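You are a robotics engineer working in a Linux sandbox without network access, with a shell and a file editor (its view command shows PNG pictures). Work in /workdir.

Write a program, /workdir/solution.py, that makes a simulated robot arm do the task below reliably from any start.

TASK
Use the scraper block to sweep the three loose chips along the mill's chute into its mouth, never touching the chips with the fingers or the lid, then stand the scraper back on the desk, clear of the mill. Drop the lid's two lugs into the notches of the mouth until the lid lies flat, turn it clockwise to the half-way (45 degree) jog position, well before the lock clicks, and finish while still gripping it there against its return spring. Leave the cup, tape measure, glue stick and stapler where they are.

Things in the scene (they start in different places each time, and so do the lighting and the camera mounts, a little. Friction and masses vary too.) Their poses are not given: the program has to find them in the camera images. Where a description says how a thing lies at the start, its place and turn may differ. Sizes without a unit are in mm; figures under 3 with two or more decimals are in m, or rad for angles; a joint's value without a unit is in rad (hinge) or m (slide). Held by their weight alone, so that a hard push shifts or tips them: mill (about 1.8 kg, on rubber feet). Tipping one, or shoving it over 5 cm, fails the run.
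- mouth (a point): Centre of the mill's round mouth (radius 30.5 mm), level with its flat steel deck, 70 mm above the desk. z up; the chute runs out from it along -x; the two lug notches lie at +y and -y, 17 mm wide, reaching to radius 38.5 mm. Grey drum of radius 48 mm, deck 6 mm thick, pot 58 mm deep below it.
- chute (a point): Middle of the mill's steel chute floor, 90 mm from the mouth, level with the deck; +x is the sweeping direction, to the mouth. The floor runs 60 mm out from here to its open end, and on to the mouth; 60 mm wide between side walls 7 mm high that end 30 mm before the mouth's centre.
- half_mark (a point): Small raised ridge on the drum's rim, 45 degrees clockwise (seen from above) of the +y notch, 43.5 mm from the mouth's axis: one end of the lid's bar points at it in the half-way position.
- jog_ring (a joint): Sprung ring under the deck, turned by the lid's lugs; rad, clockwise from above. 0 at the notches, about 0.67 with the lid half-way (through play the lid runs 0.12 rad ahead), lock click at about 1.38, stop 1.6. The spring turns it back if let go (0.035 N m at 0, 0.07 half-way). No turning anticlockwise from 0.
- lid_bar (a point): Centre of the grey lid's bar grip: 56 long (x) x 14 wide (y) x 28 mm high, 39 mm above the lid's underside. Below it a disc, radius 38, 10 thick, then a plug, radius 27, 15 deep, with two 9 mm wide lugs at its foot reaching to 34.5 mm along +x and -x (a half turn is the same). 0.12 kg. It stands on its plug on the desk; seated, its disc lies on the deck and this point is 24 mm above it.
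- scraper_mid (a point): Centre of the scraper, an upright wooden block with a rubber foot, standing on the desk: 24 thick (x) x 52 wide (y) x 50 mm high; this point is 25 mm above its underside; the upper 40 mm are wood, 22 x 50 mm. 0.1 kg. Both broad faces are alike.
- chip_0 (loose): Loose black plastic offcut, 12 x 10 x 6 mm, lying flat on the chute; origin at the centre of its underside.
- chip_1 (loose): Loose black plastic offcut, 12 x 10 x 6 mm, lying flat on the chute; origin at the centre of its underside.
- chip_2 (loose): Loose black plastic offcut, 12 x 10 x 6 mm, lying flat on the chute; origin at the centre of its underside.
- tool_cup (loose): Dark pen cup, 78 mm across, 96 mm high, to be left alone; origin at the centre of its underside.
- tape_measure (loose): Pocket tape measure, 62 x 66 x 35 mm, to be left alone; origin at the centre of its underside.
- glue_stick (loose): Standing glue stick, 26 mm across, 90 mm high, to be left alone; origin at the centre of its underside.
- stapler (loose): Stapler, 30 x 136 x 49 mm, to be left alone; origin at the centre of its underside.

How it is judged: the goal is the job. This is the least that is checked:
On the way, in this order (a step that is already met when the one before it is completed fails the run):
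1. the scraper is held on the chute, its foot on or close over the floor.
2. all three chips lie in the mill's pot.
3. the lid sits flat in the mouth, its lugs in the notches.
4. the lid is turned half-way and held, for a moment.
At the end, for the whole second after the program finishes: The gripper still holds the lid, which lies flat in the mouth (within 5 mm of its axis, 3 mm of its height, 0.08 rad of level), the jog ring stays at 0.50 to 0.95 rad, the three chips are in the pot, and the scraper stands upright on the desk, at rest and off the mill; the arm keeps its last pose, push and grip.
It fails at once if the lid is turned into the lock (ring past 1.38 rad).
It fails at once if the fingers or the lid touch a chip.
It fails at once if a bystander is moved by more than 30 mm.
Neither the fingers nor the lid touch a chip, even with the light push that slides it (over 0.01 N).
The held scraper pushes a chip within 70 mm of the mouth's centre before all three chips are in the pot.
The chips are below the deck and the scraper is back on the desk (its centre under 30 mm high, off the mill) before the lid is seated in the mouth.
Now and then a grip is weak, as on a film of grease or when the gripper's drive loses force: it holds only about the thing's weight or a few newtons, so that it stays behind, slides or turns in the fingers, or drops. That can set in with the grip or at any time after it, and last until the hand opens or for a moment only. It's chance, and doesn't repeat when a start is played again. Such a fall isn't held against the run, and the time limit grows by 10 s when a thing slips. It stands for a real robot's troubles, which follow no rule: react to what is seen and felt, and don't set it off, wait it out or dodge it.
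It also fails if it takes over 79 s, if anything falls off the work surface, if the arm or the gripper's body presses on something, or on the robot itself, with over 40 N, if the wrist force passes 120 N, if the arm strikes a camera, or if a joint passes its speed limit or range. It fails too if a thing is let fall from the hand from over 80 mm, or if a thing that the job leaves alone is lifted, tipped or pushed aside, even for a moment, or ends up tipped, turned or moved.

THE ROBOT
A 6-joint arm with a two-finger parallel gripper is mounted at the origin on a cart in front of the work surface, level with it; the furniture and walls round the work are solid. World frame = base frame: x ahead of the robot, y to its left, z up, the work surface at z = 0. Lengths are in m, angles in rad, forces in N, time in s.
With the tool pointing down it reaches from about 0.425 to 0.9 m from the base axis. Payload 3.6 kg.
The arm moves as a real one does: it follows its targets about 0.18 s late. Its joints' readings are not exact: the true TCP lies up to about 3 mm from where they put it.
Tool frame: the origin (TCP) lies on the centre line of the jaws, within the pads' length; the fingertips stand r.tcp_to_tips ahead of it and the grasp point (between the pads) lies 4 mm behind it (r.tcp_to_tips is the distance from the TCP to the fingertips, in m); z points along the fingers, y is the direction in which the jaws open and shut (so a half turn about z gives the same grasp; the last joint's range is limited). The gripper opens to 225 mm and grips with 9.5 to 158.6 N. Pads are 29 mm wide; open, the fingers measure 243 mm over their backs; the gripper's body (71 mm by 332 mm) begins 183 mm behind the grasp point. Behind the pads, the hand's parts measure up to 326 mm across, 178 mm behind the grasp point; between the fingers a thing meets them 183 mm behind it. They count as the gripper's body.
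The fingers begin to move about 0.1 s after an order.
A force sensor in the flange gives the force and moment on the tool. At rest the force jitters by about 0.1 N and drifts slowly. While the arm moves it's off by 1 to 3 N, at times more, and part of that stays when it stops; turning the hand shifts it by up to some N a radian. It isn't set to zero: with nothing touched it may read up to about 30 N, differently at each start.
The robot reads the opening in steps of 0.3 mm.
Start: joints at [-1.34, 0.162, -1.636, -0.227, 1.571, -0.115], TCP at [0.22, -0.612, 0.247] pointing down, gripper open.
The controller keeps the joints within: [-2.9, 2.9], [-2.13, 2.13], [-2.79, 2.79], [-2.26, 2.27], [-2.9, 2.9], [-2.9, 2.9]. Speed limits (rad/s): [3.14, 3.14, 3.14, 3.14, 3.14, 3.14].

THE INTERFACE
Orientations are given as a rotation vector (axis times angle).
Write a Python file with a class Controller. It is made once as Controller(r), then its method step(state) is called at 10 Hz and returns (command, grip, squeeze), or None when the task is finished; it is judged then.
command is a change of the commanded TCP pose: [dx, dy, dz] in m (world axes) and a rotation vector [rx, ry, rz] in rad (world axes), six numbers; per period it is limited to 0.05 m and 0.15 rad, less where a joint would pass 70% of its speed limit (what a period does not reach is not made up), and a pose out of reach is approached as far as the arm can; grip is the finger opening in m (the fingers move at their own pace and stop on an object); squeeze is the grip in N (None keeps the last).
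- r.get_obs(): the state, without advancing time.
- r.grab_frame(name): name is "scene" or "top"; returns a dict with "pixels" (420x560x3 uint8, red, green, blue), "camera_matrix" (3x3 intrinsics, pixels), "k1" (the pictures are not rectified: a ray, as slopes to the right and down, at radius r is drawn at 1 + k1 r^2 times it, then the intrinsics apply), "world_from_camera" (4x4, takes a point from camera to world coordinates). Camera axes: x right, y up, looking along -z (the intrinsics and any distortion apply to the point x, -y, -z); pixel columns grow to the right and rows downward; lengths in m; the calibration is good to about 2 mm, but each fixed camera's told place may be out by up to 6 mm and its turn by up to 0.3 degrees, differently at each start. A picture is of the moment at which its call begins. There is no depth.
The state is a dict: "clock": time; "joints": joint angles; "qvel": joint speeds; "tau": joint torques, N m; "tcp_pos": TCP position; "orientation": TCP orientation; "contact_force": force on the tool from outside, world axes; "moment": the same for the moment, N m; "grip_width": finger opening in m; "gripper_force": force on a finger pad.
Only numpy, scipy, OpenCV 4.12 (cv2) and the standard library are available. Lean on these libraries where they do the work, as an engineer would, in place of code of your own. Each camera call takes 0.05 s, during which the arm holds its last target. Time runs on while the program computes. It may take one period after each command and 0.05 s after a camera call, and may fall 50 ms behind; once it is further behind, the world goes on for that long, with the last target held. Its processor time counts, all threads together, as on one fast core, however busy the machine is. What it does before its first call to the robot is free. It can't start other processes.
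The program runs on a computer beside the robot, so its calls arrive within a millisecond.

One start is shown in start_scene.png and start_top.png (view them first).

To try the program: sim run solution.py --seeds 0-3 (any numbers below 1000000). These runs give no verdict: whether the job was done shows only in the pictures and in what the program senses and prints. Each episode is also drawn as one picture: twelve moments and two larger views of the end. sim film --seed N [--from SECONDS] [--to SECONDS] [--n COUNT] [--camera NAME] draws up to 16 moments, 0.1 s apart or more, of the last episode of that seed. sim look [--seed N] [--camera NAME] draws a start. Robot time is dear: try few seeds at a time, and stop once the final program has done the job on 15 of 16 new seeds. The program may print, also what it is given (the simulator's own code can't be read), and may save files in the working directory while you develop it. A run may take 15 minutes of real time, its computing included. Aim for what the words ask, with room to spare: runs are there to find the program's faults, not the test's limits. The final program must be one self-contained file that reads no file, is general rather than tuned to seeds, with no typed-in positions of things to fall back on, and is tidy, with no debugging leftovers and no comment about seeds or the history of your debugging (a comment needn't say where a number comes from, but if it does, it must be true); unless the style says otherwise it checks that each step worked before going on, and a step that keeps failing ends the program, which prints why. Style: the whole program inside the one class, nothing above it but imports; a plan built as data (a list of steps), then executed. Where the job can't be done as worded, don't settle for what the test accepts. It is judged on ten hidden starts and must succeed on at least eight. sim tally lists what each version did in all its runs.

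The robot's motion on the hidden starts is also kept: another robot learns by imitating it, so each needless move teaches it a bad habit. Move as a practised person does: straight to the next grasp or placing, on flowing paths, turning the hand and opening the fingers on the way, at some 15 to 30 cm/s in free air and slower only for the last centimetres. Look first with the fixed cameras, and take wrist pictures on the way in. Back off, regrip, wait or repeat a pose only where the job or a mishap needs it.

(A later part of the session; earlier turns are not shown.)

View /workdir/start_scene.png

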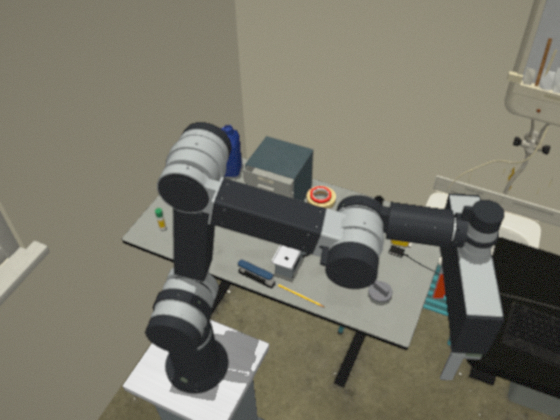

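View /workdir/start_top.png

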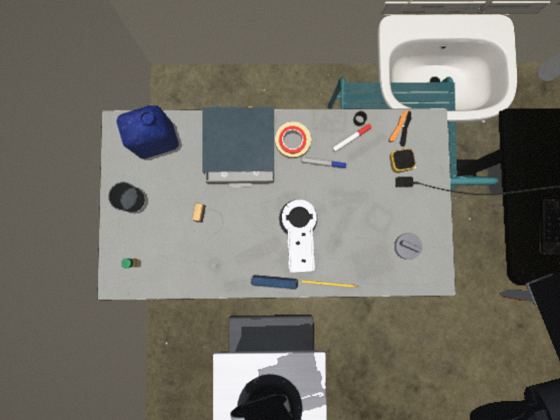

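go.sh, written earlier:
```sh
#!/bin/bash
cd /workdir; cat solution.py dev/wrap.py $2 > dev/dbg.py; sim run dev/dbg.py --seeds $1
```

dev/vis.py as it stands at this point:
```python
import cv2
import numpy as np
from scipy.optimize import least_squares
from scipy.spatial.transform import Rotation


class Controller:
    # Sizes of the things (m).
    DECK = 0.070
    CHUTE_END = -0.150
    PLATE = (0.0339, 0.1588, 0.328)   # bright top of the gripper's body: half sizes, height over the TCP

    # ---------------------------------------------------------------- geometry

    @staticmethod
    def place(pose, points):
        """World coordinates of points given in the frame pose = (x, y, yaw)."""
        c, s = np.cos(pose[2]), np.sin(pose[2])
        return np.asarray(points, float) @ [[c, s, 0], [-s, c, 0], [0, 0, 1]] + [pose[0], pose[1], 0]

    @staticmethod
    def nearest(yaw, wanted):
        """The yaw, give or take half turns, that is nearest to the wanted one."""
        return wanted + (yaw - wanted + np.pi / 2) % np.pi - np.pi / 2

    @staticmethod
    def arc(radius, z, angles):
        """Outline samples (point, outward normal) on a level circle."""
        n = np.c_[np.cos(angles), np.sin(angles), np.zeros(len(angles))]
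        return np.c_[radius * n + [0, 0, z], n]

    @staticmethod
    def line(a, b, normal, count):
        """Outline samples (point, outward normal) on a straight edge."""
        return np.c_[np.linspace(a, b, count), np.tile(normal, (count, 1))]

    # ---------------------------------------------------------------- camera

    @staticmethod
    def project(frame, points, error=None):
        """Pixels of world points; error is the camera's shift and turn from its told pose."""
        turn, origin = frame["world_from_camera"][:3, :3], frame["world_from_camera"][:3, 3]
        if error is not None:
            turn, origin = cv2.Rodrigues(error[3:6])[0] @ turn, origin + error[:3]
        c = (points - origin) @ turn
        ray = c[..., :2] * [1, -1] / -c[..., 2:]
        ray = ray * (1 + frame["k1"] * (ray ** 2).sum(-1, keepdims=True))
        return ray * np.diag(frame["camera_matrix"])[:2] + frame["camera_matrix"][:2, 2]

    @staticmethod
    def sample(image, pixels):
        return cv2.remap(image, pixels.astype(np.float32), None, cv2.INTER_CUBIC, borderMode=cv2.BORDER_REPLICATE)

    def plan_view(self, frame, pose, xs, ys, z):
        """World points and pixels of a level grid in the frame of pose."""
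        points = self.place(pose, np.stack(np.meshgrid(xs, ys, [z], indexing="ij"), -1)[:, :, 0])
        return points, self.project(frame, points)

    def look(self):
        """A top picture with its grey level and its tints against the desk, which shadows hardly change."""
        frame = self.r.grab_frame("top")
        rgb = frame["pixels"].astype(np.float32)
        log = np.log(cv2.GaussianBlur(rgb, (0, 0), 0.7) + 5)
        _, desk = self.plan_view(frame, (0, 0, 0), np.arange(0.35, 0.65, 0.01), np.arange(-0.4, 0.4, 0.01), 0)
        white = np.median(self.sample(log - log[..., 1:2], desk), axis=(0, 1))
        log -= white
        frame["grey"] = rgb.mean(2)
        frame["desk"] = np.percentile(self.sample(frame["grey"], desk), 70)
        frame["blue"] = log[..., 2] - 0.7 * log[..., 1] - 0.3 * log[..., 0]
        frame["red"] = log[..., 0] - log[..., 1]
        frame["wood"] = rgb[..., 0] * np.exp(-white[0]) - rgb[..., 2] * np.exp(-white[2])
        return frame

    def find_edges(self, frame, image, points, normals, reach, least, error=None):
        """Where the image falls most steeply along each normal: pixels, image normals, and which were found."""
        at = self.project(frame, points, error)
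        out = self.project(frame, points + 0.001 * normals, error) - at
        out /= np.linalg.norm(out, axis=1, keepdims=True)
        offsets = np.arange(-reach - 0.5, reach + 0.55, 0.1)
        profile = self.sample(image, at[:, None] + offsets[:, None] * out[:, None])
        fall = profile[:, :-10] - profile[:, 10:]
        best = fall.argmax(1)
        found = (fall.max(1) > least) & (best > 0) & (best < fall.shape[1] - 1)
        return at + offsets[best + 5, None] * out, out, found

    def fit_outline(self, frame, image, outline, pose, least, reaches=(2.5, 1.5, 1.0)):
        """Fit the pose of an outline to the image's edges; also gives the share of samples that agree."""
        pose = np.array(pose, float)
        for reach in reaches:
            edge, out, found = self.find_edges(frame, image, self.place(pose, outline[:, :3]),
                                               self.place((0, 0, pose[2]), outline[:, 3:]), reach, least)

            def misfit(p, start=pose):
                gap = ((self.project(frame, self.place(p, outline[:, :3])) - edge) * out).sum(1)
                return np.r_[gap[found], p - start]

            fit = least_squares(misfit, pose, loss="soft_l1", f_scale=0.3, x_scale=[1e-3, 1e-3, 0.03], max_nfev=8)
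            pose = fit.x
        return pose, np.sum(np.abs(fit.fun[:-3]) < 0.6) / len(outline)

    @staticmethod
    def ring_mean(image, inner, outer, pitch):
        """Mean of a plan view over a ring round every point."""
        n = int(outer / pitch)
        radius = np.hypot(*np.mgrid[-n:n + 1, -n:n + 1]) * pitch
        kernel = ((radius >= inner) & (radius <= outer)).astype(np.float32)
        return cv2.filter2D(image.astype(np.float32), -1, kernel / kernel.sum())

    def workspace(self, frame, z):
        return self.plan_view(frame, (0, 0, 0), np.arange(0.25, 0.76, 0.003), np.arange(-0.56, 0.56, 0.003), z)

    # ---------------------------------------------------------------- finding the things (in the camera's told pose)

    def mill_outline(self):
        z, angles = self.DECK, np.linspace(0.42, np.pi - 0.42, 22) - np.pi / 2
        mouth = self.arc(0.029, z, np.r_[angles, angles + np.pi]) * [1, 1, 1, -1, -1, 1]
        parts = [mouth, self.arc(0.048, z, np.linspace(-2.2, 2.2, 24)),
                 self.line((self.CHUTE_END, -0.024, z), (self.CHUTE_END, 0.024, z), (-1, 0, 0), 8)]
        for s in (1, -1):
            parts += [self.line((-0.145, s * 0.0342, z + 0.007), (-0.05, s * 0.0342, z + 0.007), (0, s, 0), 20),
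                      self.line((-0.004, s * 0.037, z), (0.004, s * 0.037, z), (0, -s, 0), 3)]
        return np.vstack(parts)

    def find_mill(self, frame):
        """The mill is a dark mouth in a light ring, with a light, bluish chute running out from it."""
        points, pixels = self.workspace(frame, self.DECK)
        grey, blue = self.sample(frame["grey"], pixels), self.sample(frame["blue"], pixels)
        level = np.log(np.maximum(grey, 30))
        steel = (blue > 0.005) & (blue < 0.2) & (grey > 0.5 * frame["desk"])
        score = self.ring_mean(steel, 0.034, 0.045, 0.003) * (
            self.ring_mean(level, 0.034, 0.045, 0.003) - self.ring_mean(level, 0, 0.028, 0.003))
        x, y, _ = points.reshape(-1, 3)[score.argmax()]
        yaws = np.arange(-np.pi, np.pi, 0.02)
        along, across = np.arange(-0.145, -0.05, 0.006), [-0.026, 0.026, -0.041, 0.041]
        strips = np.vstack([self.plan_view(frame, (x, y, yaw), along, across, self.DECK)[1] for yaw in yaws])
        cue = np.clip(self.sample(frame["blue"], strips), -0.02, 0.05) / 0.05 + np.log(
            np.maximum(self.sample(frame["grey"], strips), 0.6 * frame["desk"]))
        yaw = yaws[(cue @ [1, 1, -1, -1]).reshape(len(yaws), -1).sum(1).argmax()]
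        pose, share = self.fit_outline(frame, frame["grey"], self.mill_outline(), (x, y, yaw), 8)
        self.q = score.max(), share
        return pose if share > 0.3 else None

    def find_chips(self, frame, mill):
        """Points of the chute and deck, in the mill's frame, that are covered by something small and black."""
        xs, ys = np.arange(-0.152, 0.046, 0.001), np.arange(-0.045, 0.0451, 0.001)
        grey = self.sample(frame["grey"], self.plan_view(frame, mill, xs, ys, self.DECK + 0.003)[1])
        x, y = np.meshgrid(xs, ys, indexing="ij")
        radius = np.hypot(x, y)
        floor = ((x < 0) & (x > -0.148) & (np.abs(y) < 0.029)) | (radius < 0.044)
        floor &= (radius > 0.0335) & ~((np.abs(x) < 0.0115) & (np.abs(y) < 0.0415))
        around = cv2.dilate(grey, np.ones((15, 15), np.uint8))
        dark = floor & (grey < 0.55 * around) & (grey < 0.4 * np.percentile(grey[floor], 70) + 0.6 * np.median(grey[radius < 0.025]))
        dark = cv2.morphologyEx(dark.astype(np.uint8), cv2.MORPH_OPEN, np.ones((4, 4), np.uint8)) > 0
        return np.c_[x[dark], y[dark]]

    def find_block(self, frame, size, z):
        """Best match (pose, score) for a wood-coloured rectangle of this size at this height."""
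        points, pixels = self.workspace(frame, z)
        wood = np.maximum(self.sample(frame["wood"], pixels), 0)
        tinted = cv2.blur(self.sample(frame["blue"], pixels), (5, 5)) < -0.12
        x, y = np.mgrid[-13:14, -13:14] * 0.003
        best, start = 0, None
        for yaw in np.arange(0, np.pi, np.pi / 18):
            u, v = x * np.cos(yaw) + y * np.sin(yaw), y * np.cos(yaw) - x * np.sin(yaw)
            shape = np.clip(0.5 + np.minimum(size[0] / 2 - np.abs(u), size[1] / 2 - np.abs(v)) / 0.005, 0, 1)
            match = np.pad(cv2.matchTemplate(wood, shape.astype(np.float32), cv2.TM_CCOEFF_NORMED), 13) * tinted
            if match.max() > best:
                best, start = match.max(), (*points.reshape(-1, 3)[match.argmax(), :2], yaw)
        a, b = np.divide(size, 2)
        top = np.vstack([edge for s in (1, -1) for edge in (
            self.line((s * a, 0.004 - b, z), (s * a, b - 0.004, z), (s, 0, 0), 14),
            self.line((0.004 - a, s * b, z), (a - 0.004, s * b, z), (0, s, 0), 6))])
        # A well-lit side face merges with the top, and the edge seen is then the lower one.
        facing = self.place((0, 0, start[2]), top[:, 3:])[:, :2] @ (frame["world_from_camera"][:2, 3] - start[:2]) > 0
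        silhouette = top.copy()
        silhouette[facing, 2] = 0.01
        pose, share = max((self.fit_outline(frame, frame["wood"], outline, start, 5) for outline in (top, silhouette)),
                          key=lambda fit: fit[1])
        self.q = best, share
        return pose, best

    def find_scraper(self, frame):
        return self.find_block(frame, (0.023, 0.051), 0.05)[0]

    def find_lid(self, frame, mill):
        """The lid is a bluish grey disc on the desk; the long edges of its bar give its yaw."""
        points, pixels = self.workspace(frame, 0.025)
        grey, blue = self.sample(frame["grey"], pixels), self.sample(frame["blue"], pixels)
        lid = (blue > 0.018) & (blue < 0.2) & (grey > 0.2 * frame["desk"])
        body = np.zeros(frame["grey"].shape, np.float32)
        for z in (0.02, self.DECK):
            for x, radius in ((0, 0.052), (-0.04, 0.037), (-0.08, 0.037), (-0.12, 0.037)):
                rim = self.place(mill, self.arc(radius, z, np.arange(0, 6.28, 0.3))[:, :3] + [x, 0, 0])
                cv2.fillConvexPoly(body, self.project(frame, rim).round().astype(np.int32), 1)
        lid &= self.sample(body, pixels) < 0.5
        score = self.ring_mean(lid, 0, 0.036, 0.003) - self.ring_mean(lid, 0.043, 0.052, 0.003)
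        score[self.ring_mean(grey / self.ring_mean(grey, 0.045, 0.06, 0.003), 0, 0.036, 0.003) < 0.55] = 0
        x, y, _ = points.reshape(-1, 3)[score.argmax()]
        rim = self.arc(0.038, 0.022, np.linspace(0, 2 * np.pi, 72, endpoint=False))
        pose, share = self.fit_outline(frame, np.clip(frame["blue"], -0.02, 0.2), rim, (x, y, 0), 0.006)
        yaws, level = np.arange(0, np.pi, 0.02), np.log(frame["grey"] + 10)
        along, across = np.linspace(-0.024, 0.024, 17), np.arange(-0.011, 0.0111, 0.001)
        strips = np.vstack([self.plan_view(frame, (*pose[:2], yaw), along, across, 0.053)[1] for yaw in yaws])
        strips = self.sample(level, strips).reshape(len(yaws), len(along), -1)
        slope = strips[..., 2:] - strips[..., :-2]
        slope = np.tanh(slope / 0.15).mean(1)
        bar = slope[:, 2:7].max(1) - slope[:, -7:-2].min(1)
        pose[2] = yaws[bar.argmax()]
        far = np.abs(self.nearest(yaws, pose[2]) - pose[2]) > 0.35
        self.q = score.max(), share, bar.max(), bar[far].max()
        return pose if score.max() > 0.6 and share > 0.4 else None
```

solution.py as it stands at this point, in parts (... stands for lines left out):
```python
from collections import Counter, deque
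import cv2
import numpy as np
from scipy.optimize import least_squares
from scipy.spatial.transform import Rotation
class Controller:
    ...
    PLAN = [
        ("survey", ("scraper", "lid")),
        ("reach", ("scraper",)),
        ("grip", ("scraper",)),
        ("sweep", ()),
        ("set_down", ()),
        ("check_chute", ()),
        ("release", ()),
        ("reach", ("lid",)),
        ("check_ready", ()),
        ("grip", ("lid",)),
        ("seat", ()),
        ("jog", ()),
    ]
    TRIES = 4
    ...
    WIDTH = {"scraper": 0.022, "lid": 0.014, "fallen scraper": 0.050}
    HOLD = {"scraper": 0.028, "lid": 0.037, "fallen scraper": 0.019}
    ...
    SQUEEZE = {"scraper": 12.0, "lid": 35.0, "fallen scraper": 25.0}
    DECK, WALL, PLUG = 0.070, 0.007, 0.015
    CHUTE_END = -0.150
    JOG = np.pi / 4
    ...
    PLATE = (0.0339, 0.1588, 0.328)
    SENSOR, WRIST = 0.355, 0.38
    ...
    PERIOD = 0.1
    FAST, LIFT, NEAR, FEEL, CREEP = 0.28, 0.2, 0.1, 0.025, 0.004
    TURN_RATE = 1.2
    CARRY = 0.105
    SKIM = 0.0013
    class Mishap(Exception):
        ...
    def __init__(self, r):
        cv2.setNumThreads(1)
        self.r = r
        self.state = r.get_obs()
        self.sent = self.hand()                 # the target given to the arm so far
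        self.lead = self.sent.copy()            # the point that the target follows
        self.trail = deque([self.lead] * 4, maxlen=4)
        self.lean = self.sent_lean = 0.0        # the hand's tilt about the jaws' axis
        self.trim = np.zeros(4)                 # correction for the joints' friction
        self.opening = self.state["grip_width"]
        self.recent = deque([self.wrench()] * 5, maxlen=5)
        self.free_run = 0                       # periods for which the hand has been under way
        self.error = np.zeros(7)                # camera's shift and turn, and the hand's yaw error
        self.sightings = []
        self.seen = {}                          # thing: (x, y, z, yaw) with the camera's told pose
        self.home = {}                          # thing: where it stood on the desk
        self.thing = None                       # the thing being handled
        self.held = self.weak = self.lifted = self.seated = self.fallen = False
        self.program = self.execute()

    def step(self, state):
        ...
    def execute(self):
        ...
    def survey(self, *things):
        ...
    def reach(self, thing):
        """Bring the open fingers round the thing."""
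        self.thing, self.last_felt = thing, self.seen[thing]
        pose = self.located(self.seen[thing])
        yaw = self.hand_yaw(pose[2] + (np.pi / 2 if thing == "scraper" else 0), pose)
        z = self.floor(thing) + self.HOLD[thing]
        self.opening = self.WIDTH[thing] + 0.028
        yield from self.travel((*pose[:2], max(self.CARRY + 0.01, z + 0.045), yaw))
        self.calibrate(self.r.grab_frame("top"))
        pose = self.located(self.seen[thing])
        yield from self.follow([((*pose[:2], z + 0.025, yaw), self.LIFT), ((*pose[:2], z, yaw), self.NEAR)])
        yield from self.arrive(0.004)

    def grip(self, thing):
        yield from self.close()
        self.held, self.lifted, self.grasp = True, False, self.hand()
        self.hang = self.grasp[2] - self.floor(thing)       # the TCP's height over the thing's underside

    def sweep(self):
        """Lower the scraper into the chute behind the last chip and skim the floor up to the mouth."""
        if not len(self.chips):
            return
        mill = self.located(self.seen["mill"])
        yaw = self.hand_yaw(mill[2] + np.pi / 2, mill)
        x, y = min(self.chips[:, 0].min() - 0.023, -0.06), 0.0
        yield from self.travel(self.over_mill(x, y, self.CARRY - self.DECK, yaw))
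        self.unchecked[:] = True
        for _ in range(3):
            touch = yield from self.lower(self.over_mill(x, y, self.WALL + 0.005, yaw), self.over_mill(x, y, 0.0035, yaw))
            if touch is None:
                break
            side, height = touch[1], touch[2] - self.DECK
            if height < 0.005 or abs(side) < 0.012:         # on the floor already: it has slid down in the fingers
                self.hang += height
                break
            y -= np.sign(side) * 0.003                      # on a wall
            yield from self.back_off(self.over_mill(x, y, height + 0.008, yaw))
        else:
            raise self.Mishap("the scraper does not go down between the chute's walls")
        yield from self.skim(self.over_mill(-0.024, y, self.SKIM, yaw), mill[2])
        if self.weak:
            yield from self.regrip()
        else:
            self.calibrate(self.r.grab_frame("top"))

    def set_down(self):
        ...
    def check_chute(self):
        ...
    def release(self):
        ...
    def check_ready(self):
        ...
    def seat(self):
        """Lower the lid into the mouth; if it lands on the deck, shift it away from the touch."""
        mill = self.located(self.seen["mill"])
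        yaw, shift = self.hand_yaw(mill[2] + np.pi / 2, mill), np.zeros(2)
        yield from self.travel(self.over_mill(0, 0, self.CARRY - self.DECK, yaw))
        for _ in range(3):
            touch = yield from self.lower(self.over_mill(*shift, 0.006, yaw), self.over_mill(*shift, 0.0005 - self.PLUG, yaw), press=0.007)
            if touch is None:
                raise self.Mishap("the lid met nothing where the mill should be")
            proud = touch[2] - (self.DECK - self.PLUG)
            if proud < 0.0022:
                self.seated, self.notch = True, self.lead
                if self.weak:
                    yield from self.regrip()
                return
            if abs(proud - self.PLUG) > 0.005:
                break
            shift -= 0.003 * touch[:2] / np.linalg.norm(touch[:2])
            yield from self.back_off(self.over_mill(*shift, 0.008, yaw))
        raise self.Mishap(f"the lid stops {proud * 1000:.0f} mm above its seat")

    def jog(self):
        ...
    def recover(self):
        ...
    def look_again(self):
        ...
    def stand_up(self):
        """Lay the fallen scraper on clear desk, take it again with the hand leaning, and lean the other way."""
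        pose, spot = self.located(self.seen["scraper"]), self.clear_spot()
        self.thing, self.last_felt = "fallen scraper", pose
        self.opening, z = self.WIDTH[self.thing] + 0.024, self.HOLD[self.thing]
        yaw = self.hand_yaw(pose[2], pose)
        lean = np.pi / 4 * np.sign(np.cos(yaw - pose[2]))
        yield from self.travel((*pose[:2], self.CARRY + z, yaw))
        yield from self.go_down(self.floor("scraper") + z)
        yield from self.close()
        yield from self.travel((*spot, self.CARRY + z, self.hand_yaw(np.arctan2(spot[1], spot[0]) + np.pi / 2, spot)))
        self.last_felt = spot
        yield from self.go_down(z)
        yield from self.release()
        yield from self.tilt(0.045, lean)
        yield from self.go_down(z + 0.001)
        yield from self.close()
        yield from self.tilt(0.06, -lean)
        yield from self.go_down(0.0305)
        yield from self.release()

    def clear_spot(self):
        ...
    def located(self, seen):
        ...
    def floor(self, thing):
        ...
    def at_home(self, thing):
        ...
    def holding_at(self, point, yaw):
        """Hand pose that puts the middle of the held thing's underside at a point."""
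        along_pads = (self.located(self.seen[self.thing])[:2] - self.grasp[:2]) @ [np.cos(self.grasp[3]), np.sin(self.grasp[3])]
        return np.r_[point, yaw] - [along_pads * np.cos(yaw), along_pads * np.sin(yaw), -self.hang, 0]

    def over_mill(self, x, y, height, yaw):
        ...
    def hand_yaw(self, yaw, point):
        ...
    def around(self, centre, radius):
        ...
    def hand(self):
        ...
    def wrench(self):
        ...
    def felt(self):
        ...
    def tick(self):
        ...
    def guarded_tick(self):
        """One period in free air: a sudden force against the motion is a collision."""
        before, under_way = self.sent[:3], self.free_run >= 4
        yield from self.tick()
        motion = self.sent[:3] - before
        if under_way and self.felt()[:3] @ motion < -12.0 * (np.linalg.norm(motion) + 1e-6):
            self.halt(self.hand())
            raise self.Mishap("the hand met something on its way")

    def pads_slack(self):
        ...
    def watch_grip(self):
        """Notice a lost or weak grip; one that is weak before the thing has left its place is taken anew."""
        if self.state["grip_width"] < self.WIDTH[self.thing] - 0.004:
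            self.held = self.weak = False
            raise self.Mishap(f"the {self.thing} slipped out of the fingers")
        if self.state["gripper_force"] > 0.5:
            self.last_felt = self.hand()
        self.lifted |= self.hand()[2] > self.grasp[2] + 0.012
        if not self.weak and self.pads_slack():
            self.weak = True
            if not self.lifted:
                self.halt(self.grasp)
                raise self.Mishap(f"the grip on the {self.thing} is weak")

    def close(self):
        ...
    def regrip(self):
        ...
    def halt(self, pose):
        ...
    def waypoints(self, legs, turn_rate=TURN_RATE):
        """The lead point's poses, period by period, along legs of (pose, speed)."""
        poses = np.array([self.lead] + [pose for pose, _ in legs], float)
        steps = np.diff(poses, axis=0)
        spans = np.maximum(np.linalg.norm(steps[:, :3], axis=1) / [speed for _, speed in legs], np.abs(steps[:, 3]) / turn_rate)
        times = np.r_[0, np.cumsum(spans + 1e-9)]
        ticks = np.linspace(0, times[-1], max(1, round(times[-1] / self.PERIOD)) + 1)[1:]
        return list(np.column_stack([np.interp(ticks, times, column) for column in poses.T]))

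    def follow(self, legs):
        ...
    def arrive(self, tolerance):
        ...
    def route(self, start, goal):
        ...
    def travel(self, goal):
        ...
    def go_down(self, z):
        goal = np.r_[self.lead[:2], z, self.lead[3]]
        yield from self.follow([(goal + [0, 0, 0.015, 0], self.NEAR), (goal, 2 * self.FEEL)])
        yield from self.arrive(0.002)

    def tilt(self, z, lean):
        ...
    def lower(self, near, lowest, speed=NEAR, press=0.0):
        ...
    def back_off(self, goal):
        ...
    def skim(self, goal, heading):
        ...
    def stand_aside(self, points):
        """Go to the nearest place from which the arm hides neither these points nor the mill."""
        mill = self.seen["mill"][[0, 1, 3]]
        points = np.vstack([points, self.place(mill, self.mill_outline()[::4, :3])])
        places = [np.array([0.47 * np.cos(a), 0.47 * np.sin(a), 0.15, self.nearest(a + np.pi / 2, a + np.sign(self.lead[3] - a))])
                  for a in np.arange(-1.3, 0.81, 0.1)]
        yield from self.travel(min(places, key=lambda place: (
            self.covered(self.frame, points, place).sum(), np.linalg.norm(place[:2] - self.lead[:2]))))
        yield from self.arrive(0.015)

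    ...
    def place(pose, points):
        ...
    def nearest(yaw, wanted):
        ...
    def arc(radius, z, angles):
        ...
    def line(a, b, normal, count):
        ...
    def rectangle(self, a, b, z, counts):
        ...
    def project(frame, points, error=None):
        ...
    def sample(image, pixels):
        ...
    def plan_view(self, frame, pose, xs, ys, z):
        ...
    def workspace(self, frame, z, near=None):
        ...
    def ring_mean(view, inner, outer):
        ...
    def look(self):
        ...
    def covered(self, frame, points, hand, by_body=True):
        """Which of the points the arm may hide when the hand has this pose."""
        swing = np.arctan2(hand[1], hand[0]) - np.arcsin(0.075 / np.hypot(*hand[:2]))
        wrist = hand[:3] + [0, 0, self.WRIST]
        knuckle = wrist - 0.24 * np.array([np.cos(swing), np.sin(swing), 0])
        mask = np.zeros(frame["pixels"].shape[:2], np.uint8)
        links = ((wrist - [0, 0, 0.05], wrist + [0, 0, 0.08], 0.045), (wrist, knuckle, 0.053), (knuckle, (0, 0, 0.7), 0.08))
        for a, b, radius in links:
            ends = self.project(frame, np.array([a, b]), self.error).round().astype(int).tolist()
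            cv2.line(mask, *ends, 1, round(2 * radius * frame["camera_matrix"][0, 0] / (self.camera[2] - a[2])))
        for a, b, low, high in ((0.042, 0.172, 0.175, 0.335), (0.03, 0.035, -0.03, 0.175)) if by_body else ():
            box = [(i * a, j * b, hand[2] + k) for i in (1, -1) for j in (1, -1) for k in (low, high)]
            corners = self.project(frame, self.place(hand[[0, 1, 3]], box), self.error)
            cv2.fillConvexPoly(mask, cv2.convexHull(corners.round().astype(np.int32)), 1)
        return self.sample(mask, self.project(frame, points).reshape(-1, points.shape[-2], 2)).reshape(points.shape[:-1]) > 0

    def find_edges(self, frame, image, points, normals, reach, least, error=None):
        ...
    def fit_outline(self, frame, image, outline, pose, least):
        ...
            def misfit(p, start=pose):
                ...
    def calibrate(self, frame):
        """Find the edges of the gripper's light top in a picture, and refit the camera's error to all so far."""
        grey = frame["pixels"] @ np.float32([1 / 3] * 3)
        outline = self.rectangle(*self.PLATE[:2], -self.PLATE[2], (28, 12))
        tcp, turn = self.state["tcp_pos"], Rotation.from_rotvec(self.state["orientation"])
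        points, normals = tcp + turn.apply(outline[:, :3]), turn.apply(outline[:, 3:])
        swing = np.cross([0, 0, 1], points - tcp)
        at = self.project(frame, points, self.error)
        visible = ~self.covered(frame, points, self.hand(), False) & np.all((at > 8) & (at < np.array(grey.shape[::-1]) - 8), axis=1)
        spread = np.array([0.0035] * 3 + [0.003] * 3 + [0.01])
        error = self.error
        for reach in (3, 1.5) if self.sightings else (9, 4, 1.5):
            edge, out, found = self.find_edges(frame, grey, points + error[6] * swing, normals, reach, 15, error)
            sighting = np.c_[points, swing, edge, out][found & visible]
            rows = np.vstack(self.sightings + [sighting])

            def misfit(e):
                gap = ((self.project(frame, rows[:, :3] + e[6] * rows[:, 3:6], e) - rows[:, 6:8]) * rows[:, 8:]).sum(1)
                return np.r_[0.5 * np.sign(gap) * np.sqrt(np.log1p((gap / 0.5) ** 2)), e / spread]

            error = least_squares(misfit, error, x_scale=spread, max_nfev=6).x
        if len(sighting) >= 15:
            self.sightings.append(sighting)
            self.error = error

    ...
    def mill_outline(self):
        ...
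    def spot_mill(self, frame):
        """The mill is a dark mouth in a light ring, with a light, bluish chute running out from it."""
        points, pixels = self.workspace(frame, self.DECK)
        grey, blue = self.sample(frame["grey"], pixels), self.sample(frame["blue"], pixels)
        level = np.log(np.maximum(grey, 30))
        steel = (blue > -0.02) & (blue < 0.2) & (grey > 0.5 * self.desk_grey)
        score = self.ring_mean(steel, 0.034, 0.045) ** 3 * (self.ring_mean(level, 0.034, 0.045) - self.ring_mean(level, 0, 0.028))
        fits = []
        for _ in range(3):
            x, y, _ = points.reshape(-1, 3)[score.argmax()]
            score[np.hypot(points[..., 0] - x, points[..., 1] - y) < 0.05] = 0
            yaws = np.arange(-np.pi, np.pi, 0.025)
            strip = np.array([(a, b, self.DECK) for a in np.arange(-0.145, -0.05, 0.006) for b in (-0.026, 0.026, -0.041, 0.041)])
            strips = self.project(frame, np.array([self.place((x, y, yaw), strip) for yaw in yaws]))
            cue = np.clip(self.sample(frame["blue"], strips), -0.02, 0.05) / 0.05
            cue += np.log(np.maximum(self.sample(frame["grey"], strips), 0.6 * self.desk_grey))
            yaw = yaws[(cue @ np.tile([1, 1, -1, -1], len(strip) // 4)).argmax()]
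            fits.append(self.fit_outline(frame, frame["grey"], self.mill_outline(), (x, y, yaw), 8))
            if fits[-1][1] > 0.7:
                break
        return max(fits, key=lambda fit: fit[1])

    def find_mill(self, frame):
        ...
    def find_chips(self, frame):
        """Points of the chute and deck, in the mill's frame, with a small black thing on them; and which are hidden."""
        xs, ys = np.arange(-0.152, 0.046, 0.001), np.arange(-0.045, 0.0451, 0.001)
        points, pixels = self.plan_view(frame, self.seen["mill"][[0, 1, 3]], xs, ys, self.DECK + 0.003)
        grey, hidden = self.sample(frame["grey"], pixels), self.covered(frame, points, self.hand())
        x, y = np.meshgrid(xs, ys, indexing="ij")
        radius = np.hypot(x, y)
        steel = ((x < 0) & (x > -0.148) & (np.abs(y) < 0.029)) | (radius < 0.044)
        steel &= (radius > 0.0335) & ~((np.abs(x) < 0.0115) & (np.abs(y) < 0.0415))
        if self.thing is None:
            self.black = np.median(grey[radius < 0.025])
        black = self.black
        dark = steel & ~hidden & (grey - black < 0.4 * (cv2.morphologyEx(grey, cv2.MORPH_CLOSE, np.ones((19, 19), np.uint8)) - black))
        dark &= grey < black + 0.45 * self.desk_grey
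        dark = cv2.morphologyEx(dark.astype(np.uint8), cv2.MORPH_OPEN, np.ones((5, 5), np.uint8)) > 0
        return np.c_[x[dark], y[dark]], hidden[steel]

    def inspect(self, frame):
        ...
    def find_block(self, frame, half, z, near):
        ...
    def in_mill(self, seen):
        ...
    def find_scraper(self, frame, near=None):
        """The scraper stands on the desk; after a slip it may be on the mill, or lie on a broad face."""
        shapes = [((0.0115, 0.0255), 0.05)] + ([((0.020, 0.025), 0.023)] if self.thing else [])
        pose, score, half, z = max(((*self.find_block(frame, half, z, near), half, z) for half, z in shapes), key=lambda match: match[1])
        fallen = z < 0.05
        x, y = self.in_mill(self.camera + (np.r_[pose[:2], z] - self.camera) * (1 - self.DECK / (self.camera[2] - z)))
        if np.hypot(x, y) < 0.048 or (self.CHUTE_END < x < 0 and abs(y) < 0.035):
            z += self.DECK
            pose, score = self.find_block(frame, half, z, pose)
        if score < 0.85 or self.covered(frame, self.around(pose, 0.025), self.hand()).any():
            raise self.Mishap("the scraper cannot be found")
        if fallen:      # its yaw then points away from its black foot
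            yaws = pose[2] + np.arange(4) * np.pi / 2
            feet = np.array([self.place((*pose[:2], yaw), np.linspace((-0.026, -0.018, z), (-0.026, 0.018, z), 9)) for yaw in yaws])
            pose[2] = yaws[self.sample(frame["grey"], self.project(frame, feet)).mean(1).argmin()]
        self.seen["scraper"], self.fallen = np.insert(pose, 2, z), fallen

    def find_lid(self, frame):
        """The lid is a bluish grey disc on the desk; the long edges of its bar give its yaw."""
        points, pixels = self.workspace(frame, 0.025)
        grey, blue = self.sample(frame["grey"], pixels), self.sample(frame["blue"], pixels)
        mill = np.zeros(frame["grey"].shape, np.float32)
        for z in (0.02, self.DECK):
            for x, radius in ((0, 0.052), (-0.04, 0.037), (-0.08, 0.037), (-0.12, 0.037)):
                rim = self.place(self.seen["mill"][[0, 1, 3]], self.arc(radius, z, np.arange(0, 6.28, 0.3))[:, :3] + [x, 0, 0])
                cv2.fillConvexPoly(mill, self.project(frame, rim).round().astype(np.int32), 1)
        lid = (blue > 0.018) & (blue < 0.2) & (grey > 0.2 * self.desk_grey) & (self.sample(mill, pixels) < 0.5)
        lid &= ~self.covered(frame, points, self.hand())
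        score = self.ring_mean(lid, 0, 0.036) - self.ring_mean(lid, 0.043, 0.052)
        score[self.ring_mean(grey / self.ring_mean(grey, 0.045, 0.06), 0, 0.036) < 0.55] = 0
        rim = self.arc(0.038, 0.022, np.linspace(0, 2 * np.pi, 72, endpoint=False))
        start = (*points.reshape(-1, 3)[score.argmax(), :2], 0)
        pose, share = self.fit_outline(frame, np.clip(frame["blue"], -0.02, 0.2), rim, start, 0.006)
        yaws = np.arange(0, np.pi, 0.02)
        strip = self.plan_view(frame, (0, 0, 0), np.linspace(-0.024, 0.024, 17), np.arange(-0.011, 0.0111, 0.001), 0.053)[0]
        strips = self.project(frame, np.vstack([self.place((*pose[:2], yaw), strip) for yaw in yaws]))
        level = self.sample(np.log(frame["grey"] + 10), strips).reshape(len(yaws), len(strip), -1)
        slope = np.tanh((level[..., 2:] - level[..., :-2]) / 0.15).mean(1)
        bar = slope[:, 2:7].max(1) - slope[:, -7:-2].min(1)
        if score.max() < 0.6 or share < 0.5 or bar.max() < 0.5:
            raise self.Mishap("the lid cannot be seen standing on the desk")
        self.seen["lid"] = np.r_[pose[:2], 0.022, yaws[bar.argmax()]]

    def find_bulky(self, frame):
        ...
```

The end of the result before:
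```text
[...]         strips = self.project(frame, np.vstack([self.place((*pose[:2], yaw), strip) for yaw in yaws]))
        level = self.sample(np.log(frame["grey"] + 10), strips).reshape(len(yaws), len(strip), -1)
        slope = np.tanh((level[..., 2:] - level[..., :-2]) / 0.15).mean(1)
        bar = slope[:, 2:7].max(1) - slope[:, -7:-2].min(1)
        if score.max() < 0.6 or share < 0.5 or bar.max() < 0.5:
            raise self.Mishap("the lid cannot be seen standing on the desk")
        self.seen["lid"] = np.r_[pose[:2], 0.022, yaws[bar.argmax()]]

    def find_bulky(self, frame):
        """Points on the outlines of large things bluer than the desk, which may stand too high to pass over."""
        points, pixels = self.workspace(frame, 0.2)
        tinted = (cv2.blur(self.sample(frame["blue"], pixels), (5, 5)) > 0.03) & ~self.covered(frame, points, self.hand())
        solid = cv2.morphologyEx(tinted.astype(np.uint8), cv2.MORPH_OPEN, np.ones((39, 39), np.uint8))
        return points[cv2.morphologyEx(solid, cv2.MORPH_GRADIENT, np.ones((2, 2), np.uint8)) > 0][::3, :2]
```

```bash
cd /workdir && cp solution.py dev/sol_before_tidy.py && python3 - <<'E'
s=open('solution.py').read()
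def rep(a,b):
    global s
    assert s.count(a)==1,(a,s.count(a))
    s=s.replace(a,b)
rep("self.free_run >= 4","self.free_run >= self.recent.maxlen")
rep("""        self.opening, z = self.WIDTH[self.thing] + 0.024, self.HOLD[self.thing]""","""        self.opening, z = self.WIDTH[self.thing] + 0.018, self.HOLD[self.thing]""")
rep("""[(goal + [0, 0, 0.015, 0], self.NEAR), (goal, 2 * self.FEEL)]""","""[(goal + [0, 0, 0.04, 0], self.NEAR), (goal, 2 * self.FEEL)]""")
rep("""        black = self.black
        dark = steel & ~hidden & (grey - black < 0.4 * (cv2.morphologyEx(grey, cv2.MORPH_CLOSE, np.ones((19, 19), np.uint8)) - black))
        dark &= grey < black + 0.45 * self.desk_grey
""","""        level = grey - self.black
        surround = cv2.morphologyEx(level, cv2.MORPH_CLOSE, np.ones((19, 19), np.uint8))
        dark = steel & ~hidden & (level < 0.4 * surround) & (level < 0.45 * self.desk_grey)
""")
rep("""        self.sightings = []
""","""        self.sightings = []                     # edges of the gripper found in pictures so far
        self.frame = self.camera = None         # the first picture, and the camera's told place
        self.desk_tint = self.desk_grey = self.black = None     # colours taken from the first picture
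        self.bulky = None                       # outlines of things to steer round
        self.chips = self.unchecked = None      # chips seen on the mill, and the parts of it not yet seen
""")
rep("""        self.held = self.weak""" + " = self.lifted", """        self.last_felt = None                   # where it was last known to be
        self.grasp = self.hang = None           # the hand's pose at the grip, and its height over the underside
        self.unloaded = None                    # the wrench just before the last touch
        self.notch = None                       # the hand's pose with the lid's lugs in the notches
        self.held = self.weak = self.lifted""")
rep("""self.floor(thing)       # the TCP's height over the thing's underside""","self.floor(thing)")
rep("""            touch = yield from self.lower(self.over_mill(x, y, self.WALL + 0.005, yaw), self.over_mill(x, y, 0.0035, yaw))
""","""            near, lowest = (self.over_mill(x, y, height, yaw) for height in (self.WALL + 0.005, 0.0035))
            touch = yield from self.lower(near, lowest)
""")
rep("""            touch = yield from self.lower(self.over_mill(*shift, 0.006, yaw), self.over_mill(*shift, 0.0005 - self.PLUG, yaw), press=0.007)
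""","""            near, lowest = (self.over_mill(*shift, height, yaw) for height in (0.006, 0.0005 - self.PLUG))
            touch = yield from self.lower(near, lowest, press=0.007)
""")
rep("""        along_pads = (self.located(self.seen[self.thing])[:2] - self.grasp[:2]) @ [np.cos(self.grasp[3]), np.sin(self.grasp[3])]
""","""        offset = self.located(self.seen[self.thing])[:2] - self.grasp[:2]
        along_pads = offset @ [np.cos(self.grasp[3]), np.sin(self.grasp[3])]
""")
rep("""        spans = np.maximum(np.linalg.norm(steps[:, :3], axis=1) / [speed for _, speed in legs], np.abs(steps[:, 3]) / turn_rate)
""","""        speeds = [speed for _, speed in legs]
        spans = np.maximum(np.linalg.norm(steps[:, :3], axis=1) / speeds, np.abs(steps[:, 3]) / turn_rate)
""")
rep("""        places = [np.array([0.47 * np.cos(a), 0.47 * np.sin(a), 0.15, self.nearest(a + np.pi / 2, a + np.sign(self.lead[3] - a))])
                  for a in np.arange(-1.3, 0.81, 0.1)]
""","""        places = [np.array([0.47 * np.cos(a), 0.47 * np.sin(a), 0.15, a + np.copysign(np.pi / 2, self.lead[3] - a)])
                  for a in np.arange(-1.3, 0.81, 0.1)]
""")
rep("""        return self.sample(mask, self.project(frame, points).reshape(-1, points.shape[-2], 2)).reshape(points.shape[:-1]) > 0
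""","""        pixels = self.project(frame, points).reshape(-1, points.shape[-2], 2)
        return self.sample(mask, pixels).reshape(points.shape[:-1]) > 0
""")
rep("""        visible = ~self.covered(frame, points, self.hand(), False) & np.all((at > 8) & (at < np.array(grey.shape[::-1]) - 8), axis=1)
""","""        visible = np.all((at > 8) & (at < np.array(grey.shape[::-1]) - 8), axis=1)
        visible &= ~self.covered(frame, points, self.hand(), by_body=False)
""")
rep("""                gap = ((self.project(frame, rows[:, :3] + e[6] * rows[:, 3:6], e) - rows[:, 6:8]) * rows[:, 8:]).sum(1)
""","""                drawn = self.project(frame, rows[:, :3] + e[6] * rows[:, 3:6], e)
                gap = ((drawn - rows[:, 6:8]) * rows[:, 8:]).sum(1)
""")
rep("""        score = self.ring_mean(steel, 0.034, 0.045) ** 3 * (self.ring_mean(level, 0.034, 0.045) - self.ring_mean(level, 0, 0.028))
""","""        contrast = self.ring_mean(level, 0.034, 0.045) - self.ring_mean(level, 0, 0.028)
        score = self.ring_mean(steel, 0.034, 0.045) ** 3 * contrast
""")
rep("""            strip = np.array([(a, b, self.DECK) for a in np.arange(-0.145, -0.05, 0.006) for b in (-0.026, 0.026, -0.041, 0.041)])
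""","""            strip = np.array([(a, b, self.DECK) for a in np.arange(-0.145, -0.05, 0.006)
                              for b in (-0.026, 0.026, -0.041, 0.041)])
""")
rep("""        pose, score, half, z = max(((*self.find_block(frame, half, z, near), half, z) for half, z in shapes), key=lambda match: match[1])
""","""        matches = [(*self.find_block(frame, half, z, near), half, z) for half, z in shapes]
        pose, score, half, z = max(matches, key=lambda match: match[1])
""")
rep("""            feet = np.array([self.place((*pose[:2], yaw), np.linspace((-0.026, -0.018, z), (-0.026, 0.018, z), 9)) for yaw in yaws])
""","""            foot = np.linspace((-0.026, -0.018, z), (-0.026, 0.018, z), 9)
            feet = np.array([self.place((*pose[:2], yaw), foot) for yaw in yaws])
""")
rep("""        strip = self.plan_view(frame, (0, 0, 0), np.linspace(-0.024, 0.024, 17), np.arange(-0.011, 0.0111, 0.001), 0.053)[0]
""","""        along, across = np.linspace(-0.024, 0.024, 17), np.arange(-0.011, 0.0111, 0.001)
        strip = self.plan_view(frame, (0, 0, 0), along, across, 0.053)[0]
""")
open('solution.py','w').write(s)
E
awk 'length>120{print NR": "length}' solution.py; python3 -m pyflakes solution.py 2>&1 | head; cat dev/t5.py | head -40
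```

```text
652: 124
784: 124
840: 127
863: 122
from common import *
import sys,time;sys.path.insert(0,'/workdir')
from solution import Controller as C
np.set_printoptions(precision=3,suppress=True,linewidth=220)
o=pickle.load(open('f0.pkl','rb'))['obs'];old=np.load('rows.npy');V=[]
class R:
    def get_obs(s):return o
    def grab_frame(s,n):return look(i)
for i in range(100,180):
    c=C(R());t=time.process_time()
    try:list(c.survey('scraper','lid'))
    except C.Mishap as e:print(i,e);continue
    t=time.process_time()-t
    new=np.concatenate([c.seen[k][[0,1,3]] for k in('mill','scraper','lid')]);d=new-old[i-100];d[2::3]=c.nearest(d[2::3],0)/20
    m=np.zeros((200,100),np.uint8);m[((c.chips[:,0]+.153)*1000).round().astype(int),((c.chips[:,1]+.046)*1000).round().astype(int)]=1
    n=cv2.connectedComponents(m)[0]-1
    if abs(d).max()>.0015 or n!=3 or i<103:print(i,d*1000,n,len(c.chips),t)
    print(c.bulky[(c.bulky[:,1]>0)&(c.bulky[:,1]<.15),0].min(initial=9).round(3),(c.bulky[:,0]<.58).sum(),end=" | ")
    if i%5==0 or i in(151,177,179,137,130):
        f=c.frame;im=f['pixels'][:,:,::-1].copy()
        for p in c.project(f,np.c_[c.bulky,np.full(len(c.bulky),.12)]):cv2.circle(im,tuple(p.astype(int).tolist()),1,(0,0,255),-1)
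        ch=c.place(new[:3],(-.13,0,0))[:2]
        for a,b in((np.array([.22,-.61]),new[3:5]),(new[3:5],ch),(new[:2],new[3:5]),(new[3:5],new[6:8]),(new[6:8],new[:2])):
            cv2.polylines(im,[c.project(f,np.c_[c.route(a,b),np.full(13,.1)]).astype(np.int32)],False,(0,160,0))
        V.append(im[100:330,90:480])
sheet(V,5,'a.png')
```

```bash
cd /workdir && for n in 652 784 840 863; do sed -n ${n}p solution.py; done; cat dev/go.sh; cat dev/wrap.py; (cd dev && python3 t5.py | tr '|' '\n' | grep -v '^ *[0-9.]* [0-9]* *$' | head)
```

```text
        links = ((wrist - [0, 0, 0.05], wrist + [0, 0, 0.08], 0.045), (wrist, knuckle, 0.053), (knuckle, (0, 0, 0.7), 0.08))
        if not self.covered(frame, self.place(self.seen["mill"][[0, 1, 3]], self.mill_outline()[:, :3]), self.hand()).any():
                rim = self.place(self.seen["mill"][[0, 1, 3]], self.arc(radius, z, np.arange(0, 6.28, 0.3))[:, :3] + [x, 0, 0])
        tinted = (cv2.blur(self.sample(frame["blue"], pixels), (5, 5)) > 0.03) & ~self.covered(frame, points, self.hand())
#!/bin/bash
cd /workdir; cat solution.py dev/wrap.py $2 > dev/dbg.py; sim run dev/dbg.py --seeds $1


import pickle, os, time as _t
_Base = Controller
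class _R:
    def __init__(s, r, c): s.r, s.c = r, c; s.frames = []
    def get_obs(s): return s.r.get_obs()
    def grab_frame(s, n):
        o = s.r.get_obs(); f = s.r.grab_frame(n); s.frames.append((n, o, dict(f))); return f
class Controller(_Base):
    def __init__(s, r):
        np.set_printoptions(precision=4, suppress=True, linewidth=200)
        s.log = []; s.tag = ''
        i = 0
        while os.path.exists(f'/workdir/dev/runs/r{i}.pkl'): i += 1
        while True:
            try: os.close(os.open(f'/workdir/dev/runs/r{i}.pkl', os.O_CREAT | os.O_EXCL)); break
            except FileExistsError: i += 1
        s.path = f'/workdir/dev/runs/r{i}.pkl'; print('log', i)
        super().__init__(_R(r, s))
    def calibrate(s, f):
        n = len(s.sightings); super().calibrate(f)
        s.cal = getattr(s, 'cal', []) + [(s.state['clock'], s.error.copy())]
        if VERBOSE: print(f"  cal {s.state['clock']:.1f}", len(s.sightings[-1]) if len(s.sightings) > n else 0, (s.error * 1000).round(1), s.located(s.seen['mill']))
    def lower(s, *a, **k):
        t = yield from super().lower(*a, **k)
        if t is not None: print(f"  lower {s.thing} {s.state['clock']:.1f} touch", None if t is None else (t * 1000).round(1), 'F', s.felt()[:3].round(0))
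        return t
    def inspect(s, f):
        super().inspect(f); print(f"  inspect chips {len(s.chips)} unchecked {s.unchecked.mean():.2f}", 'mill moved', ((s.seen['mill'] - s.m0) * 1000).round(1))
    def find_scraper(s, f, near=None):
        super().find_scraper(f, near)
        if VERBOSE: print('  scraper', s.seen['scraper'])
    def jog(s):
        m = s.unloaded
        yield from super().jog()
        print('  jog dMz', round(s.wrench()[5] - m[5], 3), 'F', (s.wrench() - m)[:3].round(1), 'z', round(s.hand()[2] - s.hang, 4), 'w', s.state['grip_width'])
    def skim(s, *a):
        n = len(s.log); f = s.wrench()
        try: yield from super().skim(*a)
        finally:
            L = s.log[n:]; print('  gap', ' '.join(f"{(l['hand'][2] - s.hang - .07) * 1000:.1f}" for l in L), 'Fmax', np.abs([l['contact_force'] - f[:3] for l in L]).max(0).round())
    def find_mill(s, f):
        super().find_mill(f); s.m0 = getattr(s, 'm0', s.seen['mill'])
    def dump(s):
        pickle.dump(dict(log=s.log, frames=s.r.frames, seen=s.seen, cal=getattr(s, 'cal', [])), open(s.path, 'wb'))
    def step(s, st):
        g, names = s.program, []
        odd = s.held and (st['gripper_force'] < .8*s.SQUEEZE[s.thing] or abs(st['grip_width'] - s.WIDTH[s.thing]) > .0006)
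        if odd != getattr(s, 'odd', False): print(f"  ODD {odd} {st['clock']:.1f} g {st['gripper_force']:.1f} w {st['grip_width']*1000:.1f}", s.log[-1]['tag'])
        s.odd = odd
        t = _t.process_time()
        out = super().step(st)
        while g is not None and hasattr(g, 'gi_code'): names.append(g.gi_code.co_name); g = g.gi_yieldfrom
        s.log.append(dict(st, sent=s.sent.copy(), hand=s.hand(), tag='/'.join([n for n in names[1:] if n!='tick'][:3]), cpu=_t.process_time() - t))
        if out is None or st['clock'] > 78 or len(s.log) % 100 == 0: s.dump()
        return out
VERBOSE = False
100 [ 0.026  0.034  0.019 -0.042  0.082  0.191  0.022  0.01   0.   ] 3 175 0.28843553899999996
 101 [ 0.098 -0.037 -0.012  0.043  0.023  0.225  0.042  0.016  0.   ] 3 138 0.2641269450000001
 102 [ 0.017  0.012  0.011  0.017 -0.039  0.537  0.025  0.003  0.   ] 3 190 0.27162821299999984
 151 [ 0.064 -0.004  0.01   0.433 -1.631  0.032  0.084 -0.092  0.   ] 3 257 0.2701994429999992
 153 [-0.045 -0.042 -0.     0.293  0.339 -1.544 -0.02  -0.018  0.   ] 3 187 0.2631890789999982
 166 [-0.04  -0.006 -0.005  0.064 -0.012 -0.395 -0.116 -0.216 -2.   ] 3 153 0.27228047999999916
```

```bash
cd /workdir && python3 - <<'E'
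s=open('solution.py').read()
def rep(a,b):
    global s
    assert s.count(a)==1,(a,s.count(a))
    s=s.replace(a,b)
rep("""        links = ((wrist - [0, 0, 0.05], wrist + [0, 0, 0.08], 0.045), (wrist, knuckle, 0.053), (knuckle, (0, 0, 0.7), 0.08))
""","""        links = ((wrist - [0, 0, 0.05], wrist + [0, 0, 0.08], 0.045), (wrist, knuckle, 0.053),
                 (knuckle, (0, 0, 0.7), 0.08))
""")
rep("""        if not self.covered(frame, self.place(self.seen["mill"][[0, 1, 3]], self.mill_outline()[:, :3]), self.hand()).any():
""","""        outline = self.place(self.seen["mill"][[0, 1, 3]], self.mill_outline()[:, :3])
        if not self.covered(frame, outline, self.hand()).any():
""")
rep("""                rim = self.place(self.seen["mill"][[0, 1, 3]], self.arc(radius, z, np.arange(0, 6.28, 0.3))[:, :3] + [x, 0, 0])
""","""                circle = self.arc(radius, z, np.arange(0, 2 * np.pi, 0.3))[:, :3] + [x, 0, 0]
                rim = self.place(self.seen["mill"][[0, 1, 3]], circle)
""")
rep("""        tinted = (cv2.blur(self.sample(frame["blue"], pixels), (5, 5)) > 0.03) & ~self.covered(frame, points, self.hand())
""","""        tinted = cv2.blur(self.sample(frame["blue"], pixels), (5, 5)) > 0.03
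        tinted &= ~self.covered(frame, points, self.hand())
""")
open('solution.py','w').write(s)
E
bash dev/go.sh 300-303
```

```text
seed 300: ran (22.02 s, 0.12 s of it while the program computed)
  peaks (forces smoothed over 0.04 s; joint_speed as a share of its limit): {'wrist_N': 11.85, 'joint_speed': 0.44}
  printed:
    log 38
      gap 4.8 4.3 3.5 2.1 3.1 2.7 1.1 0.9 1.2 1.9 2.7 2.9 2.2 1.7 1.3 Fmax [2. 1. 2.]
      inspect chips 0 unchecked 0.55 mill moved [0. 0. 0. 0.]
      inspect chips 0 unchecked 0.00 mill moved [-0.1  0.   0.  -0.2]
      lower lid 19.0 touch [-3.6 22.3 55. ] F [-4.  3. 11.]
      jog dMz 0.48 F [-1.2 -5.6  8.2] z 0.055 w 0.013850000000000001
    Done: the lid is held at the jog position.
seed 301: ran (21.78 s, 0.18 s of it while the program computed)
  peaks (forces smoothed over 0.04 s; joint_speed as a share of its limit): {'wrist_N': 9.82, 'joint_speed': 0.29}
  printed:
    log 40
      gap 4.9 4.4 3.4 1.6 2.2 2.5 1.9 1.5 1.4 1.4 1.5 1.6 1.8 2.0 2.2 Fmax [1. 1. 1.]
      inspect chips 0 unchecked 0.00 mill moved [-0.1  0.1  0.   1.6]
      inspect chips 0 unchecked 0.00 mill moved [-0.   0.   0.   0.8]
      lower lid 18.8 touch [-15.3  -8.2  55.4] F [-1.  0.  6.]
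      jog dMz 0.28 F [-1.6  1.8  8.4] z 0.0554 w 0.013850000000000001
    Done: the lid is held at the jog position.
seed 302: ran (23.19 s, 0.19 s of it while the program computed)
  peaks (forces smoothed over 0.04 s; joint_speed as a share of its limit): {'wrist_N': 7.16, 'joint_speed': 0.33}
  printed:
    log 41
      gap 5.0 4.5 3.6 1.9 2.5 2.2 1.8 1.4 1.4 1.4 1.6 1.9 2.4 2.8 2.4 1.7 1.3 Fmax [1. 1. 2.]
      inspect chips 0 unchecked 0.00 mill moved [-0.  -0.1  0.  -2.2]
      inspect chips 0 unchecked 0.00 mill moved [ 0.  -0.1  0.  -2.4]
      lower lid 20.2 touch [-27.5  -4.5  55.4] F [-1.  0.  7.]
      jog dMz 0.235 F [-3.1 -1.1  7.6] z 0.0554 w 0.013850000000000001
    Done: the lid is held at the jog position.
seed 303: ran (21.68 s, 0.18 s of it while the program computed)
  peaks (forces smoothed over 0.04 s; joint_speed as a share of its limit): {'wrist_N': 8.56, 'joint_speed': 0.52}
  printed:
    log 39
      gap 4.8 4.3 3.1 1.8 2.7 2.3 1.9 1.5 1.4 1.7 2.4 3.0 2.4 1.8 1.3 Fmax [2. 1. 1.]
      inspect chips 0 unchecked 0.00 mill moved [-0.  -0.1  0.  -0.4]
      inspect chips 0 unchecked 0.00 mill moved [-0.  -0.   0.  -0.5]
      lower lid 18.7 touch [-10.   -4.8  55.1] F [-2.  0.  8.]
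      jog dMz 0.277 F [-6.7 -0.4  8.6] z 0.0552 w 0.013850000000000001
    Done: the lid is held at the jog position.
seed 300 drawn, picture: /workdir/pics/film_45_300.png
seed 301 drawn, picture: /workdir/pics/film_45_301.png
seed 302 drawn, picture: /workdir/pics/film_45_302.png
seed 303 drawn, picture: /workdir/pics/film_45_303.png
4 run
```

View /workdir/pics/film_45_300.png

```bash
cd /workdir && cat dev/fr.py; cat dev/common.py
```

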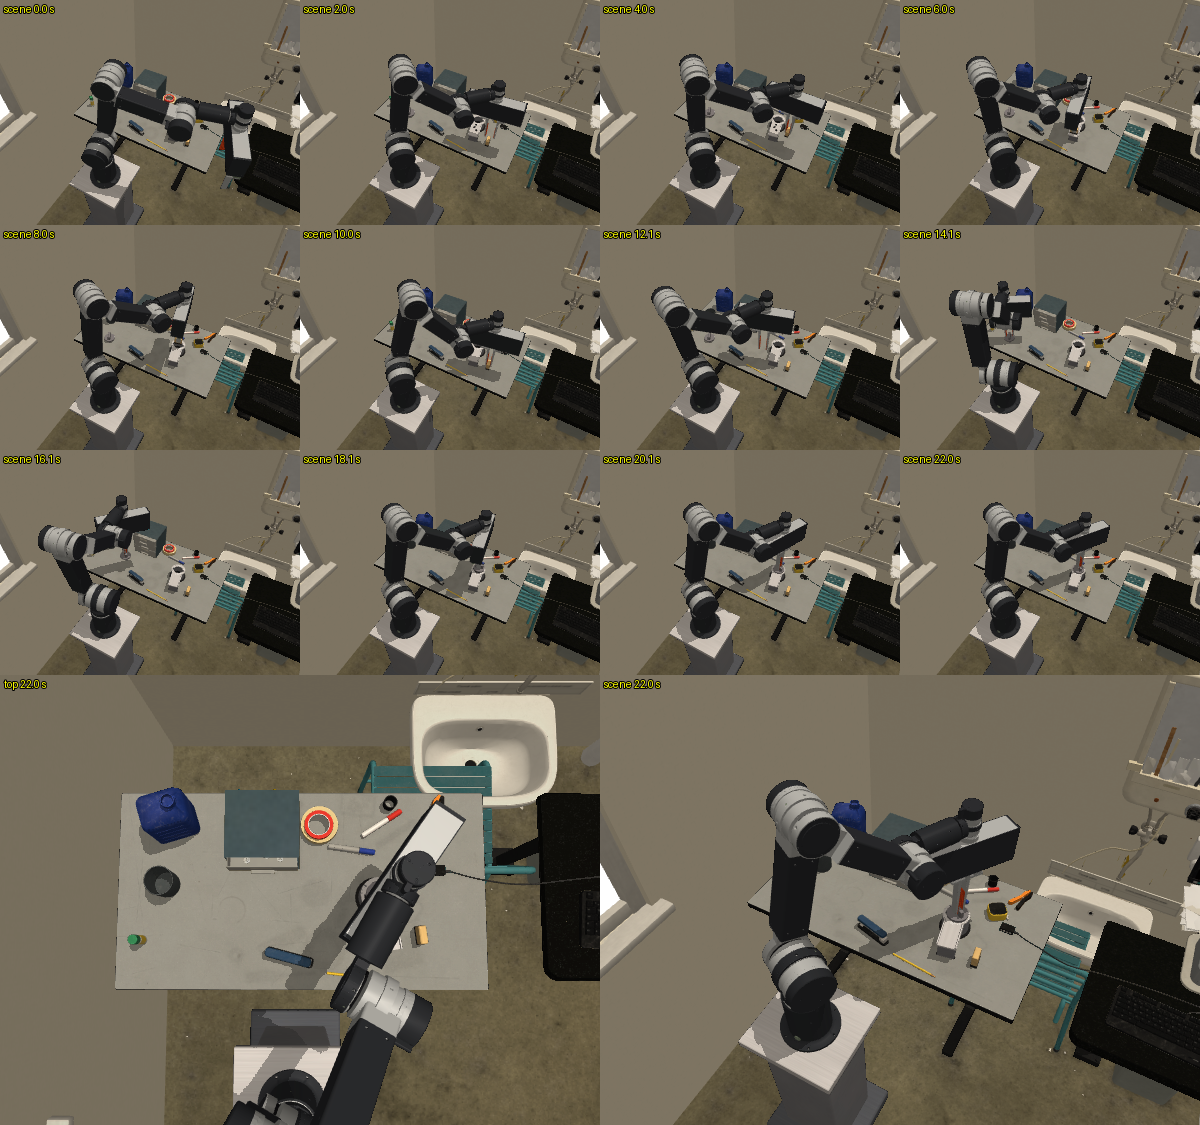

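```text
from common import *
import sys
d=pickle.load(open(f'runs/r{sys.argv[1]}.pkl','rb'));m=d['seen']['mill'] if len(sys.argv)<3 else np.array([float(sys.argv[2]),float(sys.argv[3]),.03]);o=[]
for n,s,f in d['frames']:
    u,v=proj(f,m[:3]-[.04,0,0]).astype(int);im=cv2.resize(np.pad(f['pixels'],((60,60),(60,60),(0,0)))[v:v+120,u:u+120,::-1],None,fx=3,fy=3,interpolation=2)
    cv2.putText(im,f"{s['clock']:.1f}",(5,20),0,.7,(0,0,255),2);o.append(im)
sheet(o,5,'a.png')
import cv2,numpy as np,pickle,glob
def look(i):
    T=np.eye(4); a=.066
    T[:3,:3]=[[0,np.cos(a),-np.sin(a)],[-1,0,0],[0,np.sin(a),np.cos(a)]]; T[:3,3]=[.445,-.02,1.4]
    return dict(pixels=cv2.imread(f'/workdir/dev/looks/t{i}.png')[:,:,::-1].copy(),camera_matrix=np.array([[488.486,0,280.83],[0,488.486,205.96],[0,0,1]]),k1=0.00487,world_from_camera=T)
def proj(f,P):
    T=f['world_from_camera'];c=(P-T[:3,3])@T[:3,:3]
    u=np.stack([c[...,0],-c[...,1]],-1)/-c[...,2:3]
    u=u*(1+f['k1']*(u**2).sum(-1,keepdims=True));K=f['camera_matrix']
    return u*[K[0,0],K[1,1]]+K[:2,2]
def sheet(ims,n,path):
    ims=list(ims)
    while len(ims)%n: ims.append(np.zeros_like(ims[0]))
    cv2.imwrite(path,np.vstack([np.hstack(ims[i:i+n]) for i in range(0,len(ims),n)]))
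```

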